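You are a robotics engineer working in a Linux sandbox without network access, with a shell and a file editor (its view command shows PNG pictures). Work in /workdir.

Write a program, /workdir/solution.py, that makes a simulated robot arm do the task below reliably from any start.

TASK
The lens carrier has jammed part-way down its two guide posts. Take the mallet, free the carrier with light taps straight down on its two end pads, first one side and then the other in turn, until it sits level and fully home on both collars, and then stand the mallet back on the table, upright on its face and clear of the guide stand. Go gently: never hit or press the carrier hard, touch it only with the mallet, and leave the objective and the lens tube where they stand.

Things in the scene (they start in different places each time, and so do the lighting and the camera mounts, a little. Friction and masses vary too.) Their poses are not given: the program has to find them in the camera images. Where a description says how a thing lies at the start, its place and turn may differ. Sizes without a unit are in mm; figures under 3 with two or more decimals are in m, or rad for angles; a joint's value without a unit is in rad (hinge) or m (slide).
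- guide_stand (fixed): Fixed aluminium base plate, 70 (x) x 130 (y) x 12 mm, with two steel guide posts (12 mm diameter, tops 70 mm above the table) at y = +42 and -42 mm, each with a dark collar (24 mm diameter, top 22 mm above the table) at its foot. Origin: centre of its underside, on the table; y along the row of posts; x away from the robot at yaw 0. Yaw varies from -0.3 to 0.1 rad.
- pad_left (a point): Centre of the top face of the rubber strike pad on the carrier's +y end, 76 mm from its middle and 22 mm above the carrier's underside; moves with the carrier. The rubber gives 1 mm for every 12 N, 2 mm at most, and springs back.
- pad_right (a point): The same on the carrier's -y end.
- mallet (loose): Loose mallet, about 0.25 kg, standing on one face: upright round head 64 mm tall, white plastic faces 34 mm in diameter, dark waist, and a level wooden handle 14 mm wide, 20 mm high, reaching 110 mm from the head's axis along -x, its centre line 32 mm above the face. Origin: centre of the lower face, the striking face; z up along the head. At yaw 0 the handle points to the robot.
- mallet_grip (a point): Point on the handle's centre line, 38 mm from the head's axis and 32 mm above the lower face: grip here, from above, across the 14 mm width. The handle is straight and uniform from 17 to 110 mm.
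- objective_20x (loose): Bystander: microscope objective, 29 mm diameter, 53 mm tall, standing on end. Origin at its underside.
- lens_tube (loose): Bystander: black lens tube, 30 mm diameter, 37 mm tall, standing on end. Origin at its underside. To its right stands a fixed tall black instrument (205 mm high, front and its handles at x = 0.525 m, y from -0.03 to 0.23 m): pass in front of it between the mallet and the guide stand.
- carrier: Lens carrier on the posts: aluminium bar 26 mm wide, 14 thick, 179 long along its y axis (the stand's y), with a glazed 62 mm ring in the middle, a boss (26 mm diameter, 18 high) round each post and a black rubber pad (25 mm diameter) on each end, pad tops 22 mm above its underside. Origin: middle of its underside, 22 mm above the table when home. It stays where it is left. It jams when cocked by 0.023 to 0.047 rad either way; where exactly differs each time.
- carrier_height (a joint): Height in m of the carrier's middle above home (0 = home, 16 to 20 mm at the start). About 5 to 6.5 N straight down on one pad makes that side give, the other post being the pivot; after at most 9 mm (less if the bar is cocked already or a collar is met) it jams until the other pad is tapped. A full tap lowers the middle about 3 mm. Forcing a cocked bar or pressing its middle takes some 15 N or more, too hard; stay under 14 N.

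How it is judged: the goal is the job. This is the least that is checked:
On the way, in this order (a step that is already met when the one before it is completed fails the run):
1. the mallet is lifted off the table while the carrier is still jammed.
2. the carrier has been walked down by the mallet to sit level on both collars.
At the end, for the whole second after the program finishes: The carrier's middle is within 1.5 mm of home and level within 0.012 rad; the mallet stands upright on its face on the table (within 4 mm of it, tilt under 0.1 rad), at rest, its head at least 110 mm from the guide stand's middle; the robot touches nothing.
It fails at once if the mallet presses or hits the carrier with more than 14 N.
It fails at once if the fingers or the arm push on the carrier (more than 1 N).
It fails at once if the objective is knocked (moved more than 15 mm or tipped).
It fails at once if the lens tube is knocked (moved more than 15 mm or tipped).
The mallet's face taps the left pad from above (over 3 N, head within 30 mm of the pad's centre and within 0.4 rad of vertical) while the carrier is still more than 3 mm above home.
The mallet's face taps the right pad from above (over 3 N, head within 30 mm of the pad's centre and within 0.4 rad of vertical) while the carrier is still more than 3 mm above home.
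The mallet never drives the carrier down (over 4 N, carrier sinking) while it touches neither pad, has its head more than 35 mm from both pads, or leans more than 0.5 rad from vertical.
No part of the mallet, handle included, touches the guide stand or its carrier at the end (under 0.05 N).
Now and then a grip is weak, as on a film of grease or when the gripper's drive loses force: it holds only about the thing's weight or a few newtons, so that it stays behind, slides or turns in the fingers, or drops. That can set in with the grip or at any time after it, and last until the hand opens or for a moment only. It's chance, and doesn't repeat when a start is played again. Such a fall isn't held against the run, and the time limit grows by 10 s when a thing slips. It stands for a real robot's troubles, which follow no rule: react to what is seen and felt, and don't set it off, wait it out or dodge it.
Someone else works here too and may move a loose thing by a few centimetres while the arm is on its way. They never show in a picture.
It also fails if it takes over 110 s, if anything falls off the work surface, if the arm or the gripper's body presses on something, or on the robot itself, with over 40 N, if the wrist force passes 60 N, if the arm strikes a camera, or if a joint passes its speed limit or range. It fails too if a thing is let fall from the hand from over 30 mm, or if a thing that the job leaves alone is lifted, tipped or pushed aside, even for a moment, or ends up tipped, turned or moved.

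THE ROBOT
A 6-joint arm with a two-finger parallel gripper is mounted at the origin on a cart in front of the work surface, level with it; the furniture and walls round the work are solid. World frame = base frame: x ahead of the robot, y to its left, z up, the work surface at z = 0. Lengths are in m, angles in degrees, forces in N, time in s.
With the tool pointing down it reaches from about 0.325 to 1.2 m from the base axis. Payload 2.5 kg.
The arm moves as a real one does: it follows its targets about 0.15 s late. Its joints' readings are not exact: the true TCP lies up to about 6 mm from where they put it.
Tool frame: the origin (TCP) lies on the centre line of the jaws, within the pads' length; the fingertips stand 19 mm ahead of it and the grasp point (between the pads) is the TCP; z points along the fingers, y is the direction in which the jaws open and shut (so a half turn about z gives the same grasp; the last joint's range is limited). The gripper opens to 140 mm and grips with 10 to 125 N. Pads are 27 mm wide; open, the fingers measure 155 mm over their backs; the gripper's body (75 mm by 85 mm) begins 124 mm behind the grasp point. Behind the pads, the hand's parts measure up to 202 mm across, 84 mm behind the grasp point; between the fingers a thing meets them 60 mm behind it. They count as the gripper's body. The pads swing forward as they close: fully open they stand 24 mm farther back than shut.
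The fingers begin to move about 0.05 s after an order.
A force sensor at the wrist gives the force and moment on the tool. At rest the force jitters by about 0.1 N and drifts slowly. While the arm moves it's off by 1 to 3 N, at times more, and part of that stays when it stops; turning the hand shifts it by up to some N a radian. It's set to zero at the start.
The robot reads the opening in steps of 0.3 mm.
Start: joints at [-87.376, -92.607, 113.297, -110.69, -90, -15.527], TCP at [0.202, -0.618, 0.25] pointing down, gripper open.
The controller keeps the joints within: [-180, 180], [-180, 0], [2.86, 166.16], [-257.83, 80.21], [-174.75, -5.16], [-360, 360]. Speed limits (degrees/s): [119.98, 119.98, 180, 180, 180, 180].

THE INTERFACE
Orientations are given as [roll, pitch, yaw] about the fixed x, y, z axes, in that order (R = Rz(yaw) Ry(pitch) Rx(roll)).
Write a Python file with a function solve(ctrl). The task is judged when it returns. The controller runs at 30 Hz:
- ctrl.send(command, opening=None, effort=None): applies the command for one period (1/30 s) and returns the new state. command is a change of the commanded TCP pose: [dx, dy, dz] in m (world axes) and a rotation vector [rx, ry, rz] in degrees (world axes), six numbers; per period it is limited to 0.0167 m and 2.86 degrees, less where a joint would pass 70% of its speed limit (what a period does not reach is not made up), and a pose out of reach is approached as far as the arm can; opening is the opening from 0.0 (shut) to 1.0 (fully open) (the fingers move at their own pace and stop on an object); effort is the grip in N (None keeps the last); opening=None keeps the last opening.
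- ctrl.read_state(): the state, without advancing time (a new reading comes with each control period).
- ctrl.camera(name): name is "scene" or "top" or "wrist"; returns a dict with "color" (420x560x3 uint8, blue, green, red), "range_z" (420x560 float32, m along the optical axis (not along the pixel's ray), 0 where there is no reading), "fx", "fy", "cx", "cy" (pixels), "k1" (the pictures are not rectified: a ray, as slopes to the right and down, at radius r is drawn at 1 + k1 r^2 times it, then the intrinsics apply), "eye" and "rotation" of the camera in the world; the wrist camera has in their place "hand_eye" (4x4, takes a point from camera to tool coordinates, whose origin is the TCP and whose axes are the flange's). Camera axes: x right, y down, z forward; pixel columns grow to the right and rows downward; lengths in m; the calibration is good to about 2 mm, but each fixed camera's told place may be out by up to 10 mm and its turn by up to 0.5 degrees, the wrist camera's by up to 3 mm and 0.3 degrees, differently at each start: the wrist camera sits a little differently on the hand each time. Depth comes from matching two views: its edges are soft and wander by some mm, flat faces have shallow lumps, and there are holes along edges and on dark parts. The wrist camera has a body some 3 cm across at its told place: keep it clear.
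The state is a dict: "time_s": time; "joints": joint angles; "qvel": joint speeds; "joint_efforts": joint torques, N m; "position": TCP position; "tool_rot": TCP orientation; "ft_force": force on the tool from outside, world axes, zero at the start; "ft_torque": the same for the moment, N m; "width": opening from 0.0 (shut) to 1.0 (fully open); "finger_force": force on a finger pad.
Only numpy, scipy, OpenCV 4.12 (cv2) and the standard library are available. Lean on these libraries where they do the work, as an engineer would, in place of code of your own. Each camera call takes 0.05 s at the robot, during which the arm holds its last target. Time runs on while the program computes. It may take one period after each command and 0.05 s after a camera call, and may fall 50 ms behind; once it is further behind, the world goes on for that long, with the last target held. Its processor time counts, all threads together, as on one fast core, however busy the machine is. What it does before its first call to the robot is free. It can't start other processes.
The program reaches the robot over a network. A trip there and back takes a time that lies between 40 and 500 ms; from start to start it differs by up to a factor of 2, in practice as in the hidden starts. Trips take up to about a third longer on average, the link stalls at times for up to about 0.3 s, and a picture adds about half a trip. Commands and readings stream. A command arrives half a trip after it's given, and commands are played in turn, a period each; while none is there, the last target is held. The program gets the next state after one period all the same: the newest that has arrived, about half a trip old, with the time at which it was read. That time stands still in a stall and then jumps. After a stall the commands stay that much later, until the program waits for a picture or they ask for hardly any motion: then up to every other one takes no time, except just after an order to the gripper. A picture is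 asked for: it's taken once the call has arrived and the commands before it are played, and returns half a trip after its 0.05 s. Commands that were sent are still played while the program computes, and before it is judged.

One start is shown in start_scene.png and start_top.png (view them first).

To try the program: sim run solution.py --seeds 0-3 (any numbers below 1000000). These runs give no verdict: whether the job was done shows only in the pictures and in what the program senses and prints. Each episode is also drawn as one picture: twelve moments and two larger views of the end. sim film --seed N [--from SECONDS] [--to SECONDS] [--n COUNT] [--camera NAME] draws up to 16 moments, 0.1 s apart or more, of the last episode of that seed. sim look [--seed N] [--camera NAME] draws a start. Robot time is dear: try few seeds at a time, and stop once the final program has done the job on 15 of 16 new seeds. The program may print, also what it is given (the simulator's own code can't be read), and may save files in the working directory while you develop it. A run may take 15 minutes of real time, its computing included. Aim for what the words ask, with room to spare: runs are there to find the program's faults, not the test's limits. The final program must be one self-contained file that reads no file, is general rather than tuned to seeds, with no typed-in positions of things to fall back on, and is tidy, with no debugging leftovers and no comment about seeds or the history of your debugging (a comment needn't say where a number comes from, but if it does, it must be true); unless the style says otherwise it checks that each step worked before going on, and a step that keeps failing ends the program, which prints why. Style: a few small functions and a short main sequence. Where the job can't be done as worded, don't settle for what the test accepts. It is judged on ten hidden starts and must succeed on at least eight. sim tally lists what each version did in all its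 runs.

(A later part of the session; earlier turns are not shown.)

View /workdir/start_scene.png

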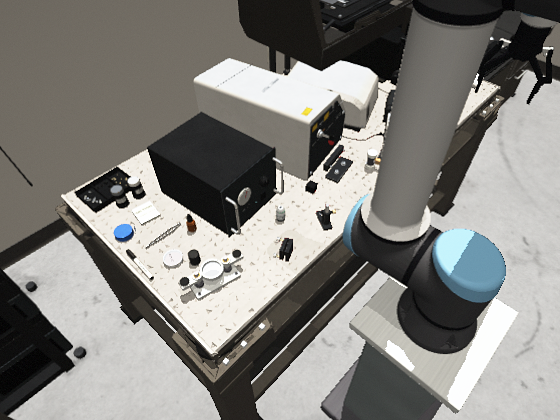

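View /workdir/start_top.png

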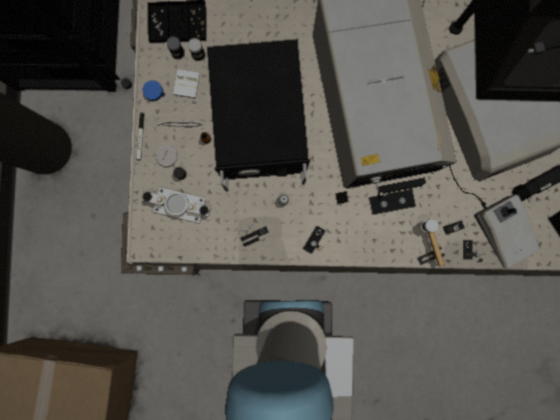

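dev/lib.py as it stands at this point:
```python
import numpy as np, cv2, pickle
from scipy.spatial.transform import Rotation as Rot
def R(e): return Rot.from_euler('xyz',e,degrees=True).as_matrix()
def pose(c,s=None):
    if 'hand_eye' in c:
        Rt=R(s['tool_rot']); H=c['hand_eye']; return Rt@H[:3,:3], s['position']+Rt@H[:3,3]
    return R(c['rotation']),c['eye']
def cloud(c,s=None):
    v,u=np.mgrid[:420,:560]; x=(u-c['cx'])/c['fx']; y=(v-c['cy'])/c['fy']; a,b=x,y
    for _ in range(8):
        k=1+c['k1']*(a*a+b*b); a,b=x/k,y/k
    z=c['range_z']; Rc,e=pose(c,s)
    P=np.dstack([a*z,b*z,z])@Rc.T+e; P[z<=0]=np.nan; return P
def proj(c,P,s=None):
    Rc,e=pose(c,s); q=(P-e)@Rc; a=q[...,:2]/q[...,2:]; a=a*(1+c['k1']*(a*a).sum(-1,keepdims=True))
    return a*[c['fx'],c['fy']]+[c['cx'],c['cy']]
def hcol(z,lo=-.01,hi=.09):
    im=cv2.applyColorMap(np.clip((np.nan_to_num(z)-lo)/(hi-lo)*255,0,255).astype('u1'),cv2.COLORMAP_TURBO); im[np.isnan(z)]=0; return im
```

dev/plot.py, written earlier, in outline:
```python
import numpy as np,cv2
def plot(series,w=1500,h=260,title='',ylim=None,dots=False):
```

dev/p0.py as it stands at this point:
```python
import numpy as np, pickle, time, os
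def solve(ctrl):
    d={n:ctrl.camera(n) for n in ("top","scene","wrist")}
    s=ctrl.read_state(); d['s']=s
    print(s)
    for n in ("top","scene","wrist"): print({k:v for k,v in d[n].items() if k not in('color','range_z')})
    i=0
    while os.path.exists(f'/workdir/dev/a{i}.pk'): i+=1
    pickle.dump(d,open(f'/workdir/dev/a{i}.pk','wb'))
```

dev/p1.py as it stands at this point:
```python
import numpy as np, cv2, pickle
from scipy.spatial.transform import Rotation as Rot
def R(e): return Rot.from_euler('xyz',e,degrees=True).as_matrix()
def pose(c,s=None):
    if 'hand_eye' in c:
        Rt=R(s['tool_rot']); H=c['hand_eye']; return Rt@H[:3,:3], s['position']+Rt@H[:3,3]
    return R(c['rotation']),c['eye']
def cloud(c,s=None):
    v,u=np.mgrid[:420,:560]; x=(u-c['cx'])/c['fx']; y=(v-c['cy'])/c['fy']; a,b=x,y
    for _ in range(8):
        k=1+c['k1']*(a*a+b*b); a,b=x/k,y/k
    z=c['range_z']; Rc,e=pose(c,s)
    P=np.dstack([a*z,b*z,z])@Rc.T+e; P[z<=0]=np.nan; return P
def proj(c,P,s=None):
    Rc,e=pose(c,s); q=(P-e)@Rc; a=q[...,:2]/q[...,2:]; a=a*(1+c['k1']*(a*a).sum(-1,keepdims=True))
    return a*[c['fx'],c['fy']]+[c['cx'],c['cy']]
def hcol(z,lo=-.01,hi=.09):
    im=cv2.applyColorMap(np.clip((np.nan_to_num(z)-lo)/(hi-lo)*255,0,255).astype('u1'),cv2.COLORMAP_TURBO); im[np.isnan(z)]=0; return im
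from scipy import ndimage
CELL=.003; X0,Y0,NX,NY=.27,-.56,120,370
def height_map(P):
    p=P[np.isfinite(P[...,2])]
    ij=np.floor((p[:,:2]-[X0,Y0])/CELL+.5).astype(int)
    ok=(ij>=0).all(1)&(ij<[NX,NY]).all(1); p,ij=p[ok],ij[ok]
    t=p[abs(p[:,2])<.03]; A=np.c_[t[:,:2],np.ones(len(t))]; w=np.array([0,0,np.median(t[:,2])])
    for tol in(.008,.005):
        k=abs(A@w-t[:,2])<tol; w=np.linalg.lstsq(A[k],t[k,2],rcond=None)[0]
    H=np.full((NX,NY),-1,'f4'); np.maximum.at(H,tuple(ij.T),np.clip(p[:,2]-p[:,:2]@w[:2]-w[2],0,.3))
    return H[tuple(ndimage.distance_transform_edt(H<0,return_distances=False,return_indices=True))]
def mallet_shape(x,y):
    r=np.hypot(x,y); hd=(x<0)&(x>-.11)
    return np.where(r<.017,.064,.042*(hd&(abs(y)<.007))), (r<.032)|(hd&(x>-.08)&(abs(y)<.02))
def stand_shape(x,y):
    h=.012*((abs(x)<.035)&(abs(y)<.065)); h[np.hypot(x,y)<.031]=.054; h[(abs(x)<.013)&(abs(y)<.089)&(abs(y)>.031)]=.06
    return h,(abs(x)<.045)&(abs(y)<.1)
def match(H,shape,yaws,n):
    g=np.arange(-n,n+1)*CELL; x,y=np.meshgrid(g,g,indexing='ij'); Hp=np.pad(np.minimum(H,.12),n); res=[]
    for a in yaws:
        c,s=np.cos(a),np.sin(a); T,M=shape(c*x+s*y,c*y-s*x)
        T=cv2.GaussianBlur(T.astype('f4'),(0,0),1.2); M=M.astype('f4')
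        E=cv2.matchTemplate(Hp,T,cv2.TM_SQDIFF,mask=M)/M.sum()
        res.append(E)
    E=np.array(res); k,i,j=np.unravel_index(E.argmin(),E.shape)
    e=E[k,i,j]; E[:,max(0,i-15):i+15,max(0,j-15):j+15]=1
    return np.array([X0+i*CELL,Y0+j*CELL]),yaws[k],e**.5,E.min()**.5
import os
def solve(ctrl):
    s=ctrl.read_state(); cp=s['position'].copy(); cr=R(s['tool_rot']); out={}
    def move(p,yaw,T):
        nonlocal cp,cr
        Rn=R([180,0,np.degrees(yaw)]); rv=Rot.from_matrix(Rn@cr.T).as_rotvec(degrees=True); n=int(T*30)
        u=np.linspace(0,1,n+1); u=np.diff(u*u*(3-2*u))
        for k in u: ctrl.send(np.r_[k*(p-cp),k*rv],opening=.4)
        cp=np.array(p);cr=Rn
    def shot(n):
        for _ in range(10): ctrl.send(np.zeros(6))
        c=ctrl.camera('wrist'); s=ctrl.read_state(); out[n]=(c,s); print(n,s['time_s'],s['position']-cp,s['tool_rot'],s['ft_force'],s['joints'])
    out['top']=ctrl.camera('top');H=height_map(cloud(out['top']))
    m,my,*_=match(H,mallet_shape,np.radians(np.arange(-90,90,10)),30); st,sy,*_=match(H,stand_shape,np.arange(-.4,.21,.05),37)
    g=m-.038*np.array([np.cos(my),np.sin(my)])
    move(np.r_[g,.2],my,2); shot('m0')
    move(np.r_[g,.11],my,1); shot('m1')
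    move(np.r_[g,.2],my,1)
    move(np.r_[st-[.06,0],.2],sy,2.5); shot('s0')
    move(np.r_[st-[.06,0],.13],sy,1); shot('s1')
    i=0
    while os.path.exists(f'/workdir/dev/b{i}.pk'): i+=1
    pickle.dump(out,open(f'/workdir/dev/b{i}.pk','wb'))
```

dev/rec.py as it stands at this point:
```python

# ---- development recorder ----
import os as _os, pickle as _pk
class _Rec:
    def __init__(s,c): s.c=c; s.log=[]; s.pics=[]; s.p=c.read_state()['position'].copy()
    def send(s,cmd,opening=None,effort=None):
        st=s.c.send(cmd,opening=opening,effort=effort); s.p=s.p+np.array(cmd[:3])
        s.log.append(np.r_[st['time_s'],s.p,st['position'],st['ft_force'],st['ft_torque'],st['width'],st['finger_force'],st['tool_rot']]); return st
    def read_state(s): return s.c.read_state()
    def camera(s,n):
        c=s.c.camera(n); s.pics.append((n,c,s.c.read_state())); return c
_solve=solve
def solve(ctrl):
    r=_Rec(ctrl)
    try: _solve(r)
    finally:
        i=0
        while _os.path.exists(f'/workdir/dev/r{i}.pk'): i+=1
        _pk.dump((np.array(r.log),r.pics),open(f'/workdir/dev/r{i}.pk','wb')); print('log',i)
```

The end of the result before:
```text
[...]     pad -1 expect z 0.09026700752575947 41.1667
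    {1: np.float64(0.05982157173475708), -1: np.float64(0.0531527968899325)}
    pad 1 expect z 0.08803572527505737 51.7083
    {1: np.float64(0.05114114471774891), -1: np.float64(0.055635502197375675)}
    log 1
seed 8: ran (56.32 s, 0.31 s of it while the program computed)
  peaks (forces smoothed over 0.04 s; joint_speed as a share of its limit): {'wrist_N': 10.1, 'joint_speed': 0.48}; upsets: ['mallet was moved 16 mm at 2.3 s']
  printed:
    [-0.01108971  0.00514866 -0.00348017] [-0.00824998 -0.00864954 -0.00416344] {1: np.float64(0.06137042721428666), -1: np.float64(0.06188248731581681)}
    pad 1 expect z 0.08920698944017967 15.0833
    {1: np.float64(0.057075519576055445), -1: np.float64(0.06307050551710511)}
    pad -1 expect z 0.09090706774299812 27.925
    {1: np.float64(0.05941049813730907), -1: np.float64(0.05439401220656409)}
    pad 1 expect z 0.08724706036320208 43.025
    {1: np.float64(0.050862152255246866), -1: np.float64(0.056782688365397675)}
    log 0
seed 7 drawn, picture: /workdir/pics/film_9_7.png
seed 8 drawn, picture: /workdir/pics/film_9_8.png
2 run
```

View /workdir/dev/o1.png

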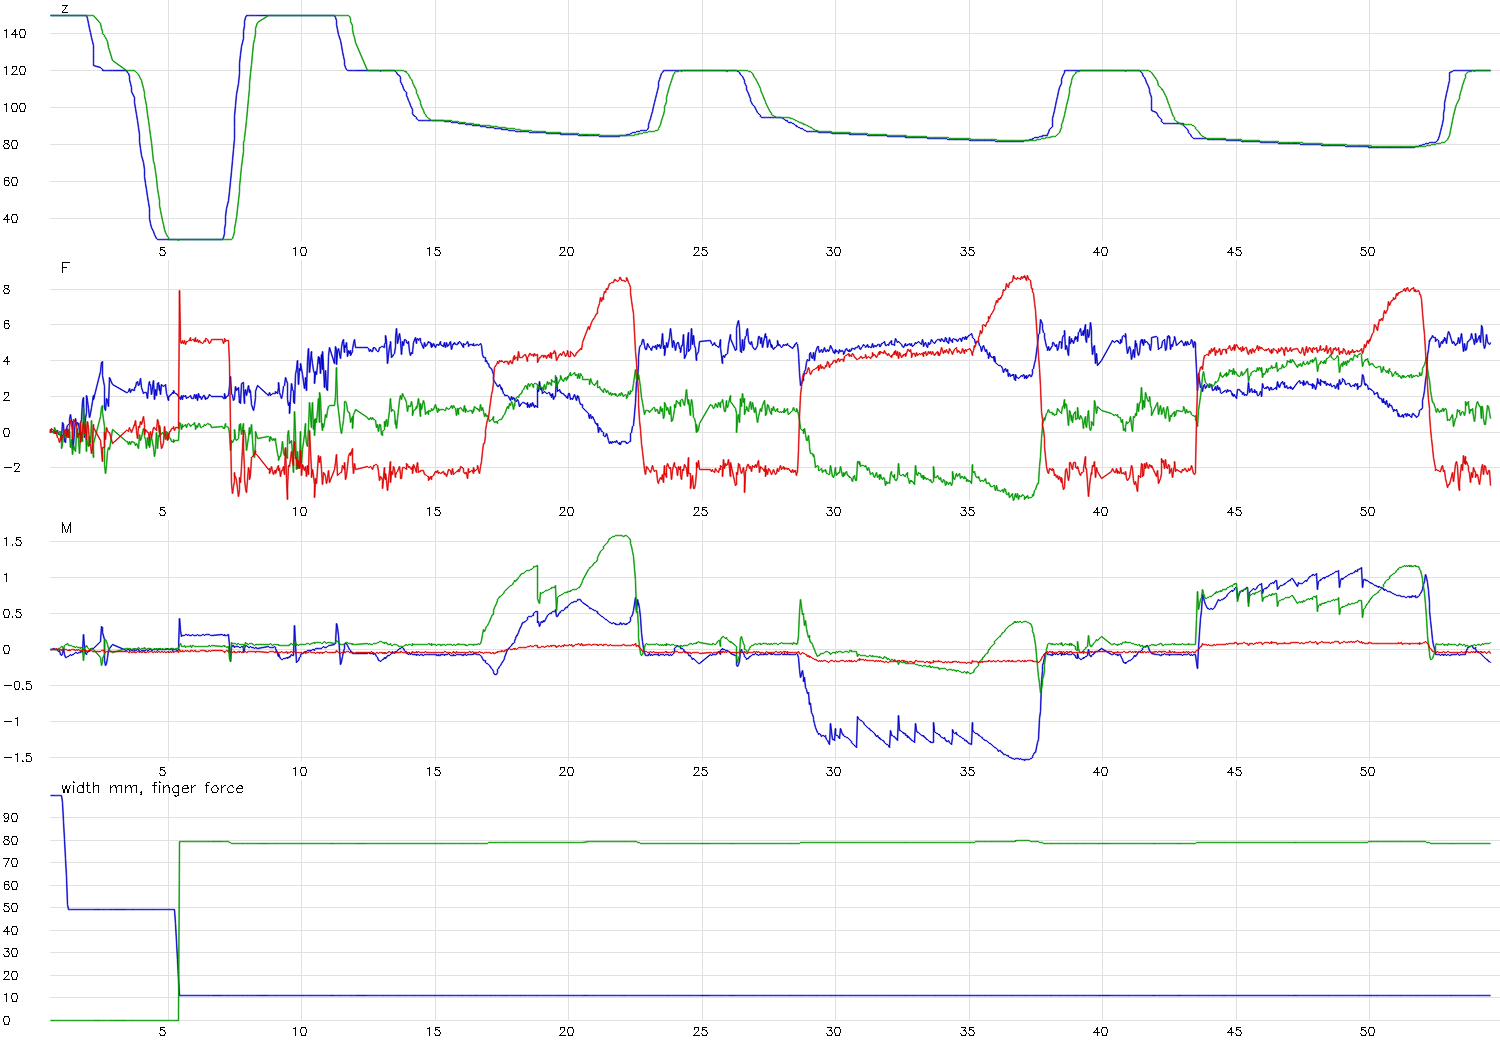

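```bash
cd /workdir/dev; cat > v3.py <<'E'
from lib import *; from plot import plot
ims=[]
for i,ws in((0,[(15,23),(28,38),(43,53)]),(1,[(14.5,36),(41,47),(51.7,72)])):
    L,pics=pickle.load(open(f'r{i}.pk','rb')); t=L[:,0]
    S=[];S2=[]
    for a,b in ws:
        k=(t>a)&(t<b)&(L[:,6]<.095); S.append((-L[k,6]*1e3,L[k,9])); S2.append((t[k]-a,(L[k,6]-L[k,3])*1e3))
    ims+=[plot(S,h=400),plot(S2,h=200,ylim=(-1,2))]
cv2.imwrite('o1.png',np.vstack(ims))
cv2.imwrite('o2.png',np.vstack([np.hstack([pics[j][1]['color'] for j in(2,3,4)]),np.hstack([hcol(cloud(*pics[j][1:])[...,2],0,.2) for j in(2,3,4)])]))
E
python3 v3.py
```

View /workdir/dev/o1.png

View /workdir/dev/o2.png

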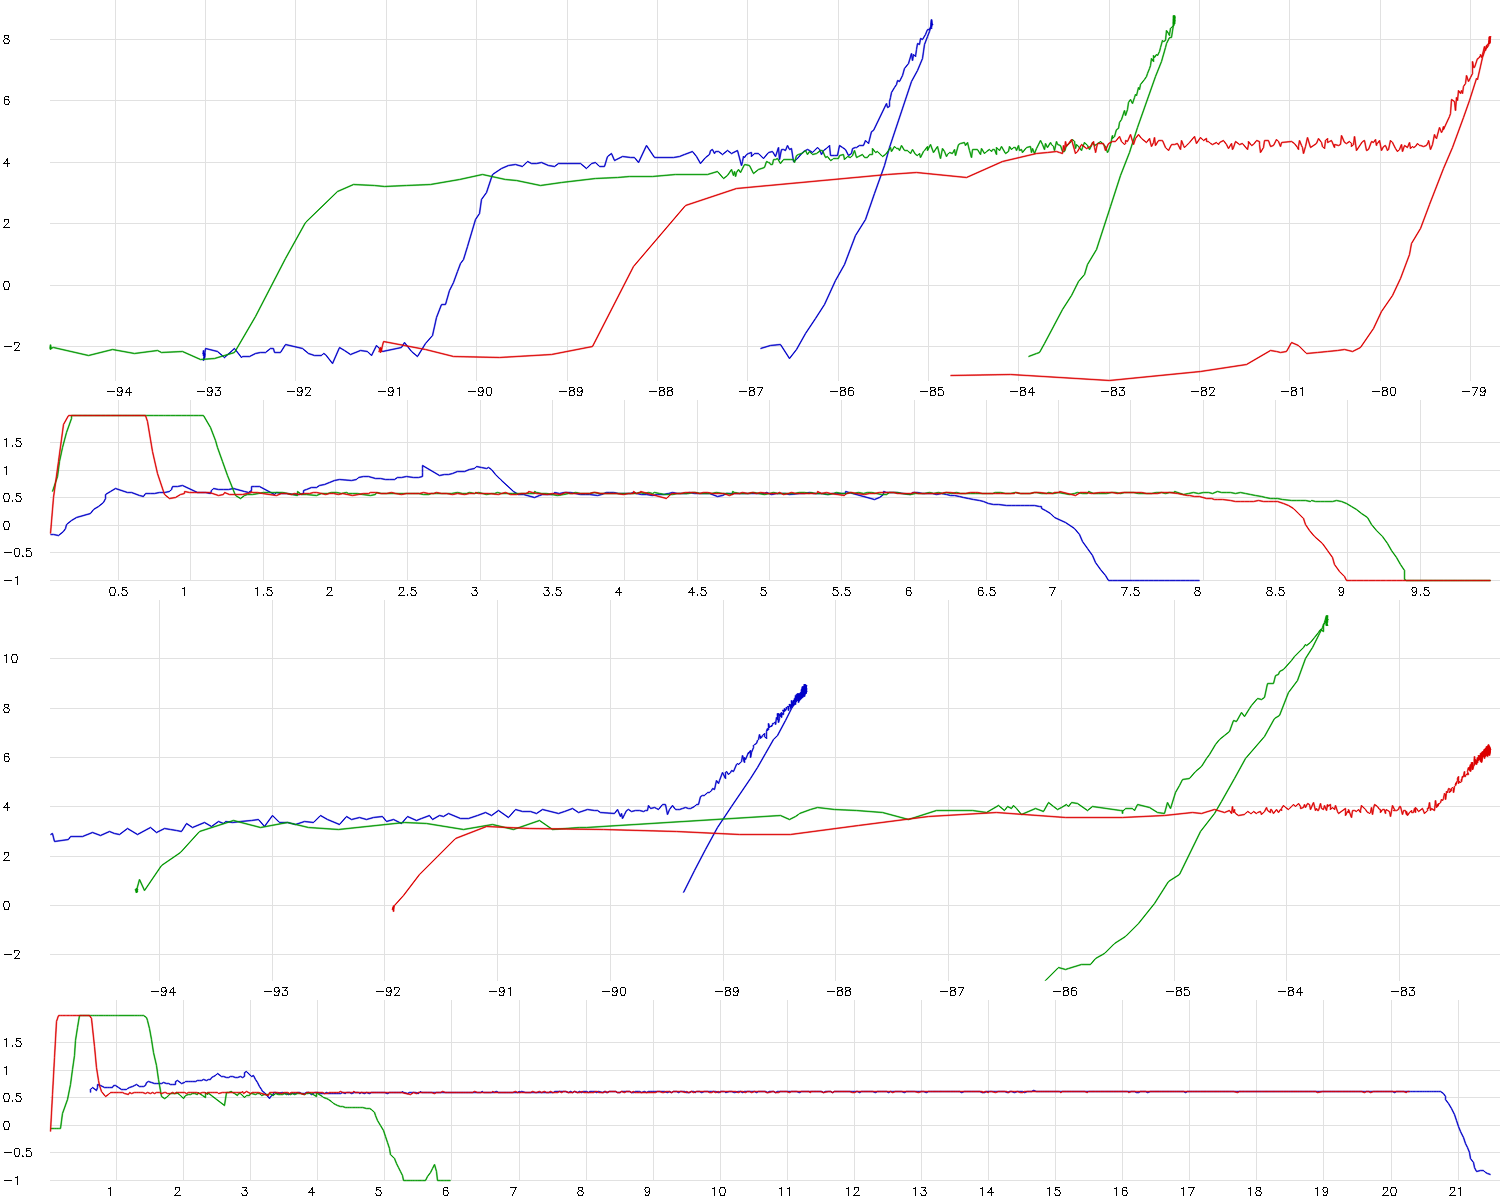

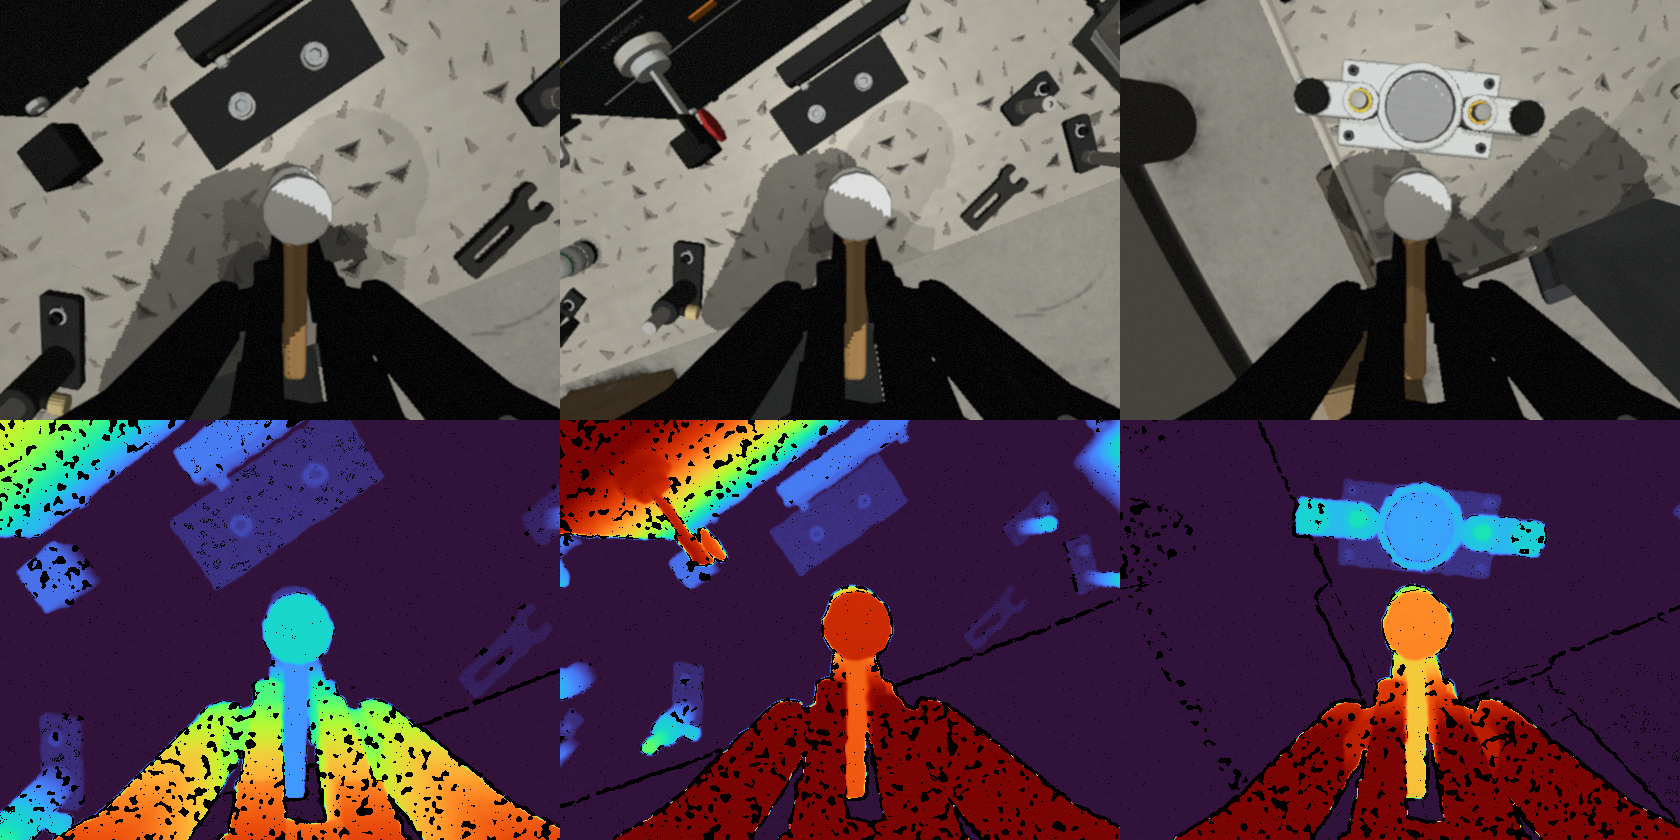

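```bash
cd /workdir; cat > solution.py <<'E'
"""Walk the jammed lens carrier down its posts with light, alternating mallet taps."""
from collections import namedtuple

import cv2
import numpy as np
from scipy import ndimage
from scipy.spatial.transform import Rotation

RATE = 30
UP = np.array([0.0, 0.0, 1.0])

# Mallet and guide stand, m.
HEAD_RADIUS, HEAD_HEIGHT = 0.017, 0.064
GRIP_REACH, GRIP_HEIGHT, HANDLE_TOP = 0.038, 0.032, 0.042
PAD_Y, POST_Y, PAD_HOME = 0.076, 0.042, 0.044

# Tapping.
MAX_COCK = 0.022       # rad, just short of the smallest angle at which the carrier jams
TOUCH_FORCE = 3.0      # N
STOP_FORCE = 8.3       # N, more than a free side needs
STIFFNESS = 6500.0     # N/m, pad, grip and wrist together
WIND_UP = 0.0008       # commanded travel from TOUCH_FORCE until a side gives
CREEP_LEAD = 0.0009    # how far the command may run ahead of the readings near a collar

# Hand, and heights of the mallet's face above the table.
OPEN, GRIP_FORCE = 0.33, 80
CARRY_HEIGHT, HOVER_HEIGHT = 0.125, 0.080

# Height map of the strip of table that the arm works on.
CELL, MAP_ORIGIN, MAP_SHAPE = 0.003, np.array([0.27, -0.56]), (120, 370)

View = namedtuple("View", "color points height table")
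Pose = namedtuple("Pose", "point yaw")
Held = namedtuple("Held", "face pitch")
Carrier = namedtuple("Carrier", "point yaw height tilt")


class Failure(Exception):
    """A step that cannot be completed."""


def heading(yaw):
    return np.array([np.cos(yaw), np.sin(yaw), 0.0])


def turn(yaw):
    return Rotation.from_rotvec(yaw * UP).as_matrix()


def rpy(degrees):
    return Rotation.from_euler("xyz", degrees, degrees=True)


class Arm:
    """Keeps track of the commanded pose; the tool always points down."""

    def __init__(self, ctrl):
        self.ctrl = ctrl
        self.state = ctrl.read_state()
        self.target = np.array(self.state["position"])
        self.yaw = np.radians(self.state["tool_rot"][2])

    def step(self, shift=(0, 0, 0), spin=0.0, **hand):
        self.target = self.target + shift
        self.yaw += spin
        self.state = self.ctrl.send([*shift, 0, 0, np.degrees(spin)], **hand)

    def wait(self, seconds, **hand):
        for _ in range(round(seconds * RATE)):
            self.step(**hand)

    def move(self, *points, yaw=None):
        """Pass through the points in eased legs that overlap at the corners."""
        legs = np.diff([[*self.target, self.yaw]]
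                       + [[*p, self.yaw if yaw is None else yaw] for p in points], axis=0)
        length = np.linalg.norm(legs[:, :3], axis=1)
        span = np.max([0.1 + 2.0 * np.sqrt(length), length / 0.25, abs(legs[:, 3]) / 0.8], axis=0)
        begin = np.r_[0, np.cumsum(span[:-1] - 0.4 * np.minimum(span[:-1], span[1:]))]
        time = np.arange(np.ceil((begin + span).max() * RATE) + 1)[:, None] / RATE
        share = (1 - np.cos(np.pi * np.clip((time - begin) / span, 0, 1))) / 2
        for delta in np.diff(share @ legs, axis=0):
            self.step(delta[:3], delta[3])

    def settle(self):
        for _ in range(2 * RATE):
            if np.linalg.norm(self.state["position"] - self.target) < 0.001:
                return
            self.step()

    def force(self):
        return self.state["ft_force"][2]

    def look(self, camera="wrist"):
        self.settle()
        picture = self.ctrl.camera(camera)
        self.state = self.ctrl.read_state()
        if camera == "wrist":
            tool, mount = rpy(self.state["tool_rot"]).as_matrix(), picture["hand_eye"]
            axes, eye = tool @ mount[:3, :3], self.state["position"] + tool @ mount[:3, 3]
        else:
            axes, eye = rpy(picture["rotation"]).as_matrix(), picture["eye"]
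        points = camera_points(picture) @ np.float32(axes.T) + np.float32(eye)
        table = fit_table(points)
        return View(picture["color"], points, points[..., 2] - points[..., :2] @ table[:2] - table[2], table)


# ---------------------------------------------------------------- seeing

def camera_points(picture):
    rows, columns = np.indices(picture["range_z"].shape, np.float32)
    x, y = (columns - picture["cx"]) / picture["fx"], (rows - picture["cy"]) / picture["fy"]
    drawn, scale = x * x + y * y, 1.0
    for _ in range(5):
        scale = 1 + picture["k1"] * drawn / (scale * scale)
    z = np.where(picture["range_z"] > 0, picture["range_z"], np.nan)
    return np.float32(np.dstack([x / scale * z, y / scale * z, z]))


def fit_table(points):
    """Plane z = ax + by + c of the table as this picture shows it."""
    near = points[::4, ::4][abs(points[::4, ::4, 2]) < 0.025]
    if len(near) < 200:
        raise Failure("the table is not in view")
    basis = np.c_[near[:, :2], np.ones(len(near))]
    plane = np.median(near[:, 2]) * UP
    for _ in range(4):
        error = abs(basis @ plane - near[:, 2])
        flat = error < 2.5 * np.median(error)
        plane = np.linalg.lstsq(basis[flat], near[flat, 2], rcond=None)[0]
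    return plane


def on_table(view, xy):
    return np.array([xy[0], xy[1], view.table @ [xy[0], xy[1], 1]])


def height_map(view):
    seen = np.isfinite(view.height)
    cells = np.round((view.points[seen][:, :2] - MAP_ORIGIN) / CELL).astype(int)
    inside = ((cells >= 0) & (cells < MAP_SHAPE)).all(axis=1)
    grid = np.full(MAP_SHAPE, -np.inf, np.float32)
    np.maximum.at(grid, tuple(cells[inside].T), view.height[seen][inside])
    nearest = ndimage.distance_transform_edt(np.isinf(grid), return_distances=False, return_indices=True)
    return grid[tuple(nearest)]


def stand_shape(x, y):
    height = 0.012 * ((abs(x) < 0.035) & (abs(y) < 0.065))
    height[(abs(x) < 0.013) & (abs(y) < 0.089)] = 0.060
    height[np.hypot(x, y) < 0.031] = 0.052
    return height, (abs(x) < 0.045) & (abs(y) < 0.1)


def locate_stand(view):
    """Rough pose of the guide stand: the best match of its relief in the height map."""
    half, yaws = 37, np.arange(-0.4, 0.21, 0.1)
    relief = np.pad(np.clip(height_map(view), 0, 0.12), half)
    offsets = np.dstack([*(np.indices((2 * half + 1,) * 2) - half) * CELL])
    errors = []
    for yaw in yaws:
        shape, mask = stand_shape(*np.moveaxis(offsets @ turn(yaw)[:2, :2], 2, 0))
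        shape = cv2.GaussianBlur(np.float32(shape), (0, 0), 1.2)
        errors.append(cv2.matchTemplate(relief, shape, cv2.TM_SQDIFF, mask=np.float32(mask)) / mask.sum())
    index, *cell = np.unravel_index(np.argmin(errors), np.shape(errors))
    if np.min(errors) > 0.016 ** 2:
        raise Failure("the guide stand is not in the top picture")
    return Pose(np.r_[MAP_ORIGIN + CELL * np.array(cell), 0], yaws[index])


def wood_mask(view):
    blue, green, red = np.moveaxis(np.float32(view.color), 2, 0)
    tint = np.median(view.color[abs(view.height) < 0.005][::20], axis=0)
    warmth = (red / tint[2]) / ((blue + 1) / tint[0])
    return (warmth > 1.4) & (red > 30) & (red > 1.1 * green)


def locate_mallet(view):
    """Pose of the standing mallet: a wooden handle with a disc at head height on one end."""
    wood = wood_mask(view) & (view.height > -0.2) & (view.height < 0.055)
    level = abs(view.height - HEAD_HEIGHT) < 0.009
    labels, count = ndimage.label(level & (view.color.min(axis=2) > 40))
    handles, best, most = view.points[wood], None, 25
    for label in np.flatnonzero(np.bincount(labels.ravel())[1:] > 30) + 1:
        disc = view.points[labels == label][:, :2]
        centre = disc.mean(axis=0)
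        if not 0.010 < np.percentile(np.linalg.norm(disc - centre, axis=1), 90) < 0.021:
            continue
        spokes = centre - handles[:, :2]
        spokes = spokes[abs(np.linalg.norm(spokes, axis=1) - 0.065) < 0.045]
        if len(spokes) <= most:
            continue
        yaw = np.arctan2(*np.median(spokes, axis=0)[::-1])
        spokes = spokes[abs(spokes @ heading(yaw + np.pi / 2)[:2]) < 0.012]
        if len(spokes) > most:
            best, most = Pose(on_table(view, centre), np.arctan2(*spokes.mean(axis=0)[::-1])), len(spokes)
    return best


def held_mallet(arm, view):
    """The mallet's face relative to the TCP (x along the handle, z up) and its head-down pitch."""
    local = (view.points - np.float32(arm.state["position"])) @ np.float32(turn(arm.yaw))
    between = (abs(local[..., 1]) < 0.025) & (np.hypot(local[..., 0], local[..., 2]) < 0.11)
    wood = ndimage.binary_erosion(wood_mask(view), iterations=4) & between
    if wood.sum() < 100:
        return None
    dx, dz, x0, z0 = cv2.fitLine(local[wood][:, ::2].copy(), cv2.DIST_L1, 0, 1e-4, 1e-3).ravel()
    pitch = np.arctan(-dz / dx)
    axis = np.array([np.sin(pitch), 0, np.cos(pitch)])
    rise = (local - [x0, 0, z0]) @ axis
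    top = between & (abs(rise - HEAD_HEIGHT + HANDLE_TOP) < 0.005) & (view.color.min(axis=2) > 40)
    if top.sum() < 300:
        return None
    return Held(np.median(local[top], axis=0) - HEAD_HEIGHT * axis, pitch)


def measure_carrier(view, stand):
    """Pose of the carrier, the height of its middle above home, and its tilt (left end up)."""
    raised = (view.height > 0.025) & (view.height < 0.075)
    points, height = view.points[raised][:, :2], view.height[raised]
    centre, yaw = stand.point[:2], stand.yaw
    for width in (0.045, 0.036):
        x, y = ((points - centre) @ turn(yaw)[:2, :2]).T
        bar = (abs(x) < width) & (abs(y) < 0.075 + width)
        if bar.sum() < 2000:
            raise Failure("the carrier is not in view")
        slope, offset = np.polyfit(y[bar], x[bar], 1)
        middle = np.percentile(y[bar], [0.5, 99.5]).mean()
        centre = centre + turn(yaw)[:2, :2] @ [offset + slope * middle, middle]
        yaw -= np.arctan(slope)
    x, y = ((points - centre) @ turn(yaw)[:2, :2]).T
    pads = [height[np.hypot(x, y - side * PAD_Y) < 0.009] for side in (1, -1)]
    if min(map(len, pads)) < 20:
        raise Failure("the pads are not in view")
    left, right = map(np.median, pads)
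    return Carrier(on_table(view, centre), yaw, (left + right) / 2 - PAD_HOME, (left - right) / (2 * PAD_Y))


# ---------------------------------------------------------------- acting

def press(arm, free_travel, most_travel, floor, speed=0.012):
    """Lower the hand by feel; returns whether a hard stop was met.

    The command never runs more than free_travel beyond the lowest point at which nothing was felt,
    and past that only CREEP_LEAD beyond the latest reading, so a late reading cannot cause a hard push.
    """
    zero, clear, resting = [], arm.target[2], 0
    for _ in range(5):
        arm.step()
        zero.append(arm.force())
    peak = 0
    for _ in range(12 * RATE):
        force, z = arm.force() - np.mean(zero), arm.state["position"][2]
        peak = max(peak, force)
        if force > STOP_FORCE or resting > 8:
            break
        if force < TOUCH_FORCE:
            clear = z - min(TOUCH_FORCE - force, TOUCH_FORCE / 2) / STIFFNESS
        end = max(clear - WIND_UP - most_travel, floor)
        limit = max(min(clear - WIND_UP - free_travel, z - CREEP_LEAD), end)
        arm.step(-UP * np.clip(arm.target[2] - limit, 0, speed / RATE))
        arrived = arm.target[2] < end + 1e-5 and (force > TOUCH_FORCE or end == floor)
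        resting = resting + 1 if arrived else 0
    print(f"   press t={arm.state['time_s']:.1f} peak {peak:.1f} clear-floor {1e3*(clear-floor-most_travel):.1f}")  # DEV
    return force > STOP_FORCE


def grip_point(mallet):
    return mallet.point - GRIP_REACH * heading(mallet.yaw) + GRIP_HEIGHT * UP


def pick_up(arm, mallet):
    for _ in range(5):
        arm.step(opening=OPEN)
        arm.move(grip_point(mallet) + 0.07 * UP, yaw=mallet.yaw)
        expected, mallet = mallet, locate_mallet(arm.look())
        if mallet is None:
            raise Failure("no standing mallet")
        if np.linalg.norm(grip_point(mallet) - grip_point(expected)) < 0.005:
            break
    arm.move(grip_point(mallet), yaw=mallet.yaw)
    arm.settle()
    arm.wait(0.7, opening=0.0, effort=GRIP_FORCE)
    arm.move(arm.target + 0.015 * UP)
    held = held_mallet(arm, arm.look())
    print("picked", arm.state["time_s"], mallet, held)  # DEV
    if held is None or abs(held.pitch) > 0.08:
        raise Failure("slipped")
    return mallet


def carry(arm, point, yaw):
    level = CARRY_HEIGHT + GRIP_HEIGHT
    arm.move([*arm.target[:2], level], [*point[:2], level], point, yaw=yaw)


def viewpoint(stand):
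    return stand.point - 0.092 * heading(stand.yaw) + (HOVER_HEIGHT + GRIP_HEIGHT) * UP


def tap(arm, carrier, held, side):
    own, other = (carrier.height + s * POST_Y * carrier.tilt for s in (side, -side))
    lever = (PAD_Y + POST_Y) / (2 * POST_Y)
    to_jam, to_collar = lever * (own - other + 2 * POST_Y * MAX_COCK), lever * own
    free, most = max(min(to_jam, to_collar - 0.0008), 0), min(to_jam, to_collar + 0.0015)
    axes = turn(carrier.yaw)
    pad = [0, side * (PAD_Y + 0.002), PAD_HOME + carrier.height + side * PAD_Y * carrier.tilt]
    touch = carrier.point + axes @ (pad - held.face)
    above = np.r_[touch[:2], viewpoint(carrier)[2]]
    arm.move(above, touch + 0.005 * UP, yaw=carrier.yaw)
    arm.settle()
    stopped = press(arm, free, most, touch[2] - most - 0.004)
    arm.move(above, viewpoint(carrier))
    return stopped and to_collar < to_jam + 0.001


def walk_down(arm, stand):
    carry(arm, viewpoint(stand), stand.yaw)
    side, seated = 0, set()
    for _ in range(20):
        view = arm.look()
        held = held_mallet(arm, view)
        stand = measure_carrier(view, stand)
        print(f"t={arm.state['time_s']:.1f} h={stand.height*1e3:.2f} tilt={stand.tilt:.4f}", stand.point.round(4), round(stand.yaw,3), held and (held.face.round(4), round(held.pitch,3)))  # DEV
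        if held is None or abs(held.pitch) > 0.08:
            raise Failure("slipped")
        if len(seated) == 2 and stand.height < 0.001 and abs(stand.tilt) < 0.006:
            return held
        side = -side or (1 if stand.tilt > 0 else -1)
        if tap(arm, stand, held, side):
            seated.add(side)
    raise Failure("the carrier does not go home")


def put_down(arm, spot, held):
    touch = spot.point - turn(spot.yaw) @ held.face
    carry(arm, touch + 0.008 * UP, spot.yaw)
    arm.settle()
    press(arm, 0, 0, touch[2] - 0.008, 0.006)
    arm.wait(0.7, opening=OPEN)
    arm.move(arm.target + 0.07 * UP)
    print("end", locate_mallet(arm.look()))


def solve(ctrl):
    arm = Arm(ctrl)
    try:
        view = arm.look("top")
        stand, mallet = locate_stand(view), locate_mallet(view)
        if mallet is None:
            raise Failure("no mallet in the top picture")
        mallet = Pose(mallet.point * [1, 1, 0], mallet.yaw)
        arm.step(opening=OPEN)
        arm.move(grip_point(mallet) + 0.13 * UP, yaw=mallet.yaw)
        spot = pick_up(arm, mallet)
        held = walk_down(arm, stand)
        put_down(arm, spot, held)
    except Failure as reason:
        print("Stopped:", reason)
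        arm.wait(1); arm.look(); arm.look("top"); arm.look("scene")  # DEV
E
cat > dev/off.py <<'E'
import sys,pickle,time; sys.path.insert(0,'/workdir')
import solution as S, numpy as np, cv2
np.set_printoptions(precision=4,suppress=True)
class Fake:
    def __init__(s,c,st): s.c=c; s.st=st
    def read_state(s): return s.st
    def camera(s,n): return s.c
    def send(s,*a,**k): return s.st
def see(c,st):
    a=S.Arm(Fake(c,st)); return a,a.look('wrist' if 'hand_eye' in c else 'top')
if __name__=='__main__':
  for i in range(4):
    d=pickle.load(open(f'/workdir/dev/a{i}.pk','rb')); t=time.time(); a,v=see(d['top'],d['s']); print(S.locate_stand(v),S.locate_mallet(v),time.time()-t)
  s0=d['s']
  for i in range(3):
    d=pickle.load(open(f'/workdir/dev/b{i}.pk','rb')); a,v=see(d['top'],s0); st=S.locate_stand(v); print(S.locate_mallet(v))
    for n in('m0','m1'): t=time.time(); print('  ',S.locate_mallet(see(*d[n])[1]),time.time()-t)
    print('  ',S.measure_carrier(see(*d['s1'])[1],st))
  for i in range(2):
    L,p=pickle.load(open(f'/workdir/dev/r{i}.pk','rb')); st=S.locate_stand(see(*p[0][1:])[1])
    for j in range(2,len(p)):
        t=time.time();a,v=see(*p[j][1:]); print(S.held_mallet(a,v), S.measure_carrier(v,st) if j>3 else '',time.time()-t)
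E
OMP_NUM_THREADS=1 python3 dev/off.py | sed 's/np.float..//g'
```

```text
Pose(point=array([0.447, 0.307, 0.   ]), yaw=(0.19999999999999984)) Pose(point=array([ 0.3984, -0.2563,  0.0089]), yaw=(-0.58942884)) 0.10022687911987305
Pose(point=array([0.447, 0.325, 0.   ]), yaw=(0.19999999999999984)) Pose(point=array([ 0.451 , -0.3289, -0.0056]), yaw=(0.2796638)) 0.09153127670288086
Pose(point=array([0.477, 0.346, 0.   ]), yaw=(-1.1102230246251565e-16)) Pose(point=array([ 0.3917, -0.2202,  0.0102]), yaw=(0.31561017)) 0.08609795570373535
Pose(point=array([0.435, 0.373, 0.   ]), yaw=(-1.1102230246251565e-16)) Pose(point=array([ 0.4438, -0.1648,  0.0082]), yaw=(0.11075859)) 0.08915448188781738
Pose(point=array([ 0.4348, -0.2215, -0.0119]), yaw=(-0.074161984))
   Pose(point=array([ 0.4429, -0.2264, -0.0035]), yaw=(-0.034625553)) 0.020721912384033203
   Pose(point=array([ 0.4438, -0.2265, -0.0044]), yaw=(-0.03372184)) 0.019980669021606445
   Carrier(point=array([ 0.4773,  0.3175, -0.0043]), yaw=(0.12440929746592268), height=(0.01774482023772457), tilt=(-0.012090565842783183))
Pose(point=array([ 0.4166, -0.2575,  0.0098]), yaw=(0.6327828))
   Pose(point=array([ 0.415 , -0.261 , -0.0012]), yaw=(0.5532267)) 0.021146535873413086
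   Pose(point=array([ 0.4159, -0.2614, -0.0012]), yaw=(0.5516463)) 0.021291255950927734
   Carrier(point=array([ 0.4842,  0.3122, -0.0018]), yaw=(-0.05978477060921996), height=(0.018254863014894387), tilt=(-0.003521601279777866))
Pose(point=array([ 0.406 , -0.241 , -0.0073]), yaw=(-0.4815306))
   Pose(point=array([ 0.4047, -0.2467, -0.0049]), yaw=(-0.526411)) 0.021672964096069336
   Pose(point=array([ 0.4051, -0.2473, -0.0049]), yaw=(-0.5303355)) 0.02048468589782715
   Carrier(point=array([ 0.4679,  0.2955, -0.0052]), yaw=(-0.40986470304490513), height=(0.017761131988401443), tilt=(-0.004302453938895908))
Traceback (most recent call last):
  File "/workdir/dev/off.py", line 20, in <module>
    L,p=pickle.load(open(f'/workdir/dev/r{i}.pk','rb')); st=S.locate_stand(see(*p[0][1:])[1])
                                                            ~~~~~~~~~~~~~~^^^^^^^^^^^^^^^^^^^
  File "/workdir/solution.py", line 166, in locate_stand
    raise Failure("the guide stand is not in the top picture")
solution.Failure: the guide stand is not in the top picture
```

```bash
cd /workdir/dev; cat > v4.py <<'E'
from off import *; from lib import hcol
ims=[]
for i in range(2):
    L,p=pickle.load(open(f'r{i}.pk','rb')); a,v=see(*p[0][1:]); print(v.table); ims.append(cv2.resize(hcol(S.height_map(v))[::-1,::-1],None,fx=3,fy=3))
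cv2.imwrite('o1.png',np.vstack(ims))
E
python3 v4.py
```

View /workdir/dev/o1.png

```text
[ 0.0001 -0.0002  0.0079]
[ 0.0101  0.0006 -0.0038]
```

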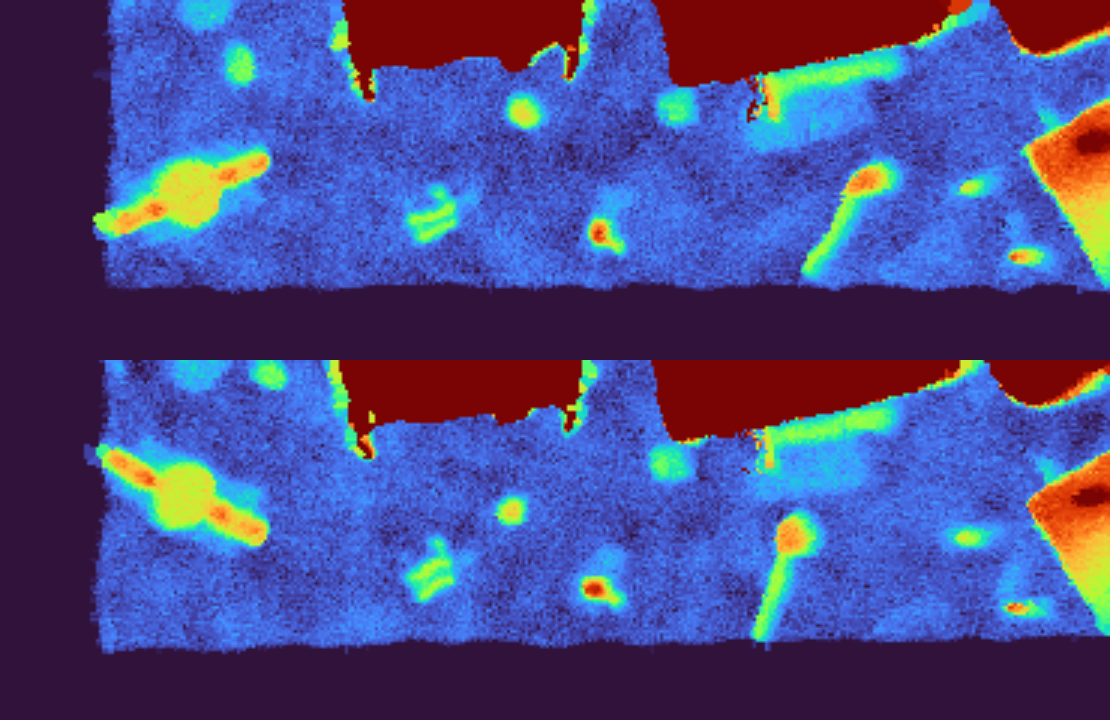

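```bash
cd /workdir; python3 - <<'E'
s=open('solution.py').read()
s=s.replace("np.arange(-0.4, 0.21, 0.1)","np.arange(-0.8, 0.81, 0.1)")
s=s.replace('''def locate_mallet(view):''','''def locate_handle(view):
    """Rough place of the mallet: the largest patch of wood just above the table."""
    labels, count = ndimage.label(wood_mask(view) & (view.height > 0.005) & (view.height < 0.065))
    sizes = np.bincount(labels.ravel())[1:]
    if count == 0 or sizes.max() < 30:
        raise Failure("the mallet is not in the top picture")
    return np.median(view.points[labels == sizes.argmax() + 1], axis=0) * [1, 1, 0]


def locate_mallet(view):''')
s=s.replace('''        stand, mallet = locate_stand(view), locate_mallet(view)
        if mallet is None:
            raise Failure("no mallet in the top picture")
        mallet = Pose(mallet.point * [1, 1, 0], mallet.yaw)
        arm.step(opening=OPEN)
        arm.move(grip_point(mallet) + 0.13 * UP, yaw=mallet.yaw)
        spot = pick_up(arm, mallet)
''','''        stand, handle = locate_stand(view), locate_handle(view)
        arm.step(opening=OPEN)
        arm.move(handle + 0.17 * UP, yaw=0.0)
        spot = pick_up(arm, locate_mallet(arm.look()))
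''')
open('solution.py','w').write(s)
E
sed -i 's/print(S.locate_stand(v),S.locate_mallet(v)/print(S.locate_stand(v),S.locate_handle(v)/; s/print(S.locate_mallet(v))/print(S.locate_handle(v))/' dev/off.py
OMP_NUM_THREADS=1 python3 dev/off.py | sed 's/np.float..//g'
cat > dev/go.sh <<'E'
cd /workdir; cat solution.py dev/rec.py > dev/run.py; sim run dev/run.py --seeds $1 | sed 's/np.float..//g'
E
```

```text
Pose(point=array([0.447, 0.307, 0.   ]), yaw=(0.19999999999999973)) [ 0.3581 -0.2297  0.    ] 0.16814112663269043
Pose(point=array([0.45 , 0.322, 0.   ]), yaw=(0.2999999999999996)) [ 0.3895 -0.3472  0.    ] 0.15373873710632324
Pose(point=array([0.477, 0.346, 0.   ]), yaw=(-2.220446049250313e-16)) [ 0.3481 -0.2344  0.    ] 0.14446187019348145
Pose(point=array([0.435, 0.373, 0.   ]), yaw=(-2.220446049250313e-16)) [ 0.3858 -0.1704  0.    ] 0.13836932182312012
[ 0.3814 -0.217   0.    ]
   Pose(point=array([ 0.4429, -0.2264, -0.0035]), yaw=(-0.034625553)) 0.021141767501831055
   Pose(point=array([ 0.4438, -0.2265, -0.0044]), yaw=(-0.03372184)) 0.018280029296875
   Carrier(point=array([ 0.4773,  0.3175, -0.0043]), yaw=(0.12440929746592268), height=(0.01774482023772457), tilt=(-0.012090565842783183))
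[ 0.3506 -0.3066  0.    ]
   Pose(point=array([ 0.415 , -0.261 , -0.0012]), yaw=(0.5532267)) 0.01843738555908203
   Pose(point=array([ 0.4159, -0.2614, -0.0012]), yaw=(0.5516463)) 0.018381118774414062
   Carrier(point=array([ 0.4842,  0.3122, -0.0018]), yaw=(-0.05978477060921996), height=(0.018254863014894387), tilt=(-0.003521601279777866))
[ 0.3537 -0.2128  0.    ]
   Pose(point=array([ 0.4047, -0.2467, -0.0049]), yaw=(-0.526411)) 0.0216825008392334
   Pose(point=array([ 0.4051, -0.2473, -0.0049]), yaw=(-0.5303355)) 0.0225064754486084
   Carrier(point=array([ 0.4679,  0.2955, -0.0052]), yaw=(-0.40986470304490513), height=(0.017761131988401443), tilt=(-0.004302453938895908))
Held(face=array([ 0.0381,  0.0001, -0.0322]), pitch=(0.010115146))  0.0291900634765625
Held(face=array([ 0.038 ,  0.    , -0.0324]), pitch=(0.01384123))  0.026903629302978516
Held(face=array([ 0.0379,  0.0001, -0.0324]), pitch=(0.0143359415)) Carrier(point=array([ 0.4338,  0.3565, -0.0041]), yaw=(0.3827629514301184), height=(0.017656405535575362), tilt=(-0.00307684008435161)) 0.027875185012817383
Held(face=array([ 0.0379,  0.0001, -0.0323]), pitch=(0.014360725)) Carrier(point=array([ 0.4339,  0.3559, -0.0037]), yaw=(0.38430322081238516), height=(0.01614005148144145), tilt=(-0.03826950327431225)) 0.03386092185974121
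Held(face=array([ 0.0381, -0.    , -0.0324]), pitch=(0.01434243)) Carrier(point=array([ 0.4338,  0.356 , -0.0037]), yaw=(0.38083144786850714), height=(0.012898311823718991), tilt=(0.033392281700958024)) 0.030982494354248047
Held(face=array([ 0.0382,  0.0001, -0.0324]), pitch=(0.012643015)) Carrier(point=array([ 0.4334,  0.3563, -0.0037]), yaw=(0.3824717722818403), height=(0.009896607826212447), tilt=(-0.03777876656295188)) 0.02973484992980957
Held(face=array([ 0.0377, -0.    , -0.032 ]), pitch=(0.011995362))  0.027785539627075195
Held(face=array([ 0.0361, -0.0001, -0.0355]), pitch=(0.052764375))  0.029239654541015625
Held(face=array([ 0.0362,  0.    , -0.0354]), pitch=(0.053193923)) Carrier(point=array([ 0.4899,  0.358 , -0.0037]), yaw=(-0.4945694140172758), height=(0.01780069503341418), tilt=(0.020086315194585962)) 0.03234744071960449
Held(face=array([ 0.0364, -0.0001, -0.0355]), pitch=(0.049264118)) Carrier(point=array([ 0.4894,  0.3571, -0.0037]), yaw=(-0.49344750705875445), height=(0.0158415744457419), tilt=(-0.0283947949908148)) 0.03156590461730957
Held(face=array([ 0.0364, -0.    , -0.0354]), pitch=(0.049522907)) Carrier(point=array([ 0.4893,  0.3572, -0.0037]), yaw=(-0.4961571634569103), height=(0.012446927738381325), tilt=(0.043962495098262236)) 0.030315637588500977
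Held(face=array([ 0.0364, -0.0001, -0.0355]), pitch=(0.050590534)) Carrier(point=array([ 0.4899,  0.3579, -0.0037]), yaw=(-0.4960233125746749), height=(0.00941544080444863), tilt=(-0.02905387182984549)) 0.03139853477478027
```

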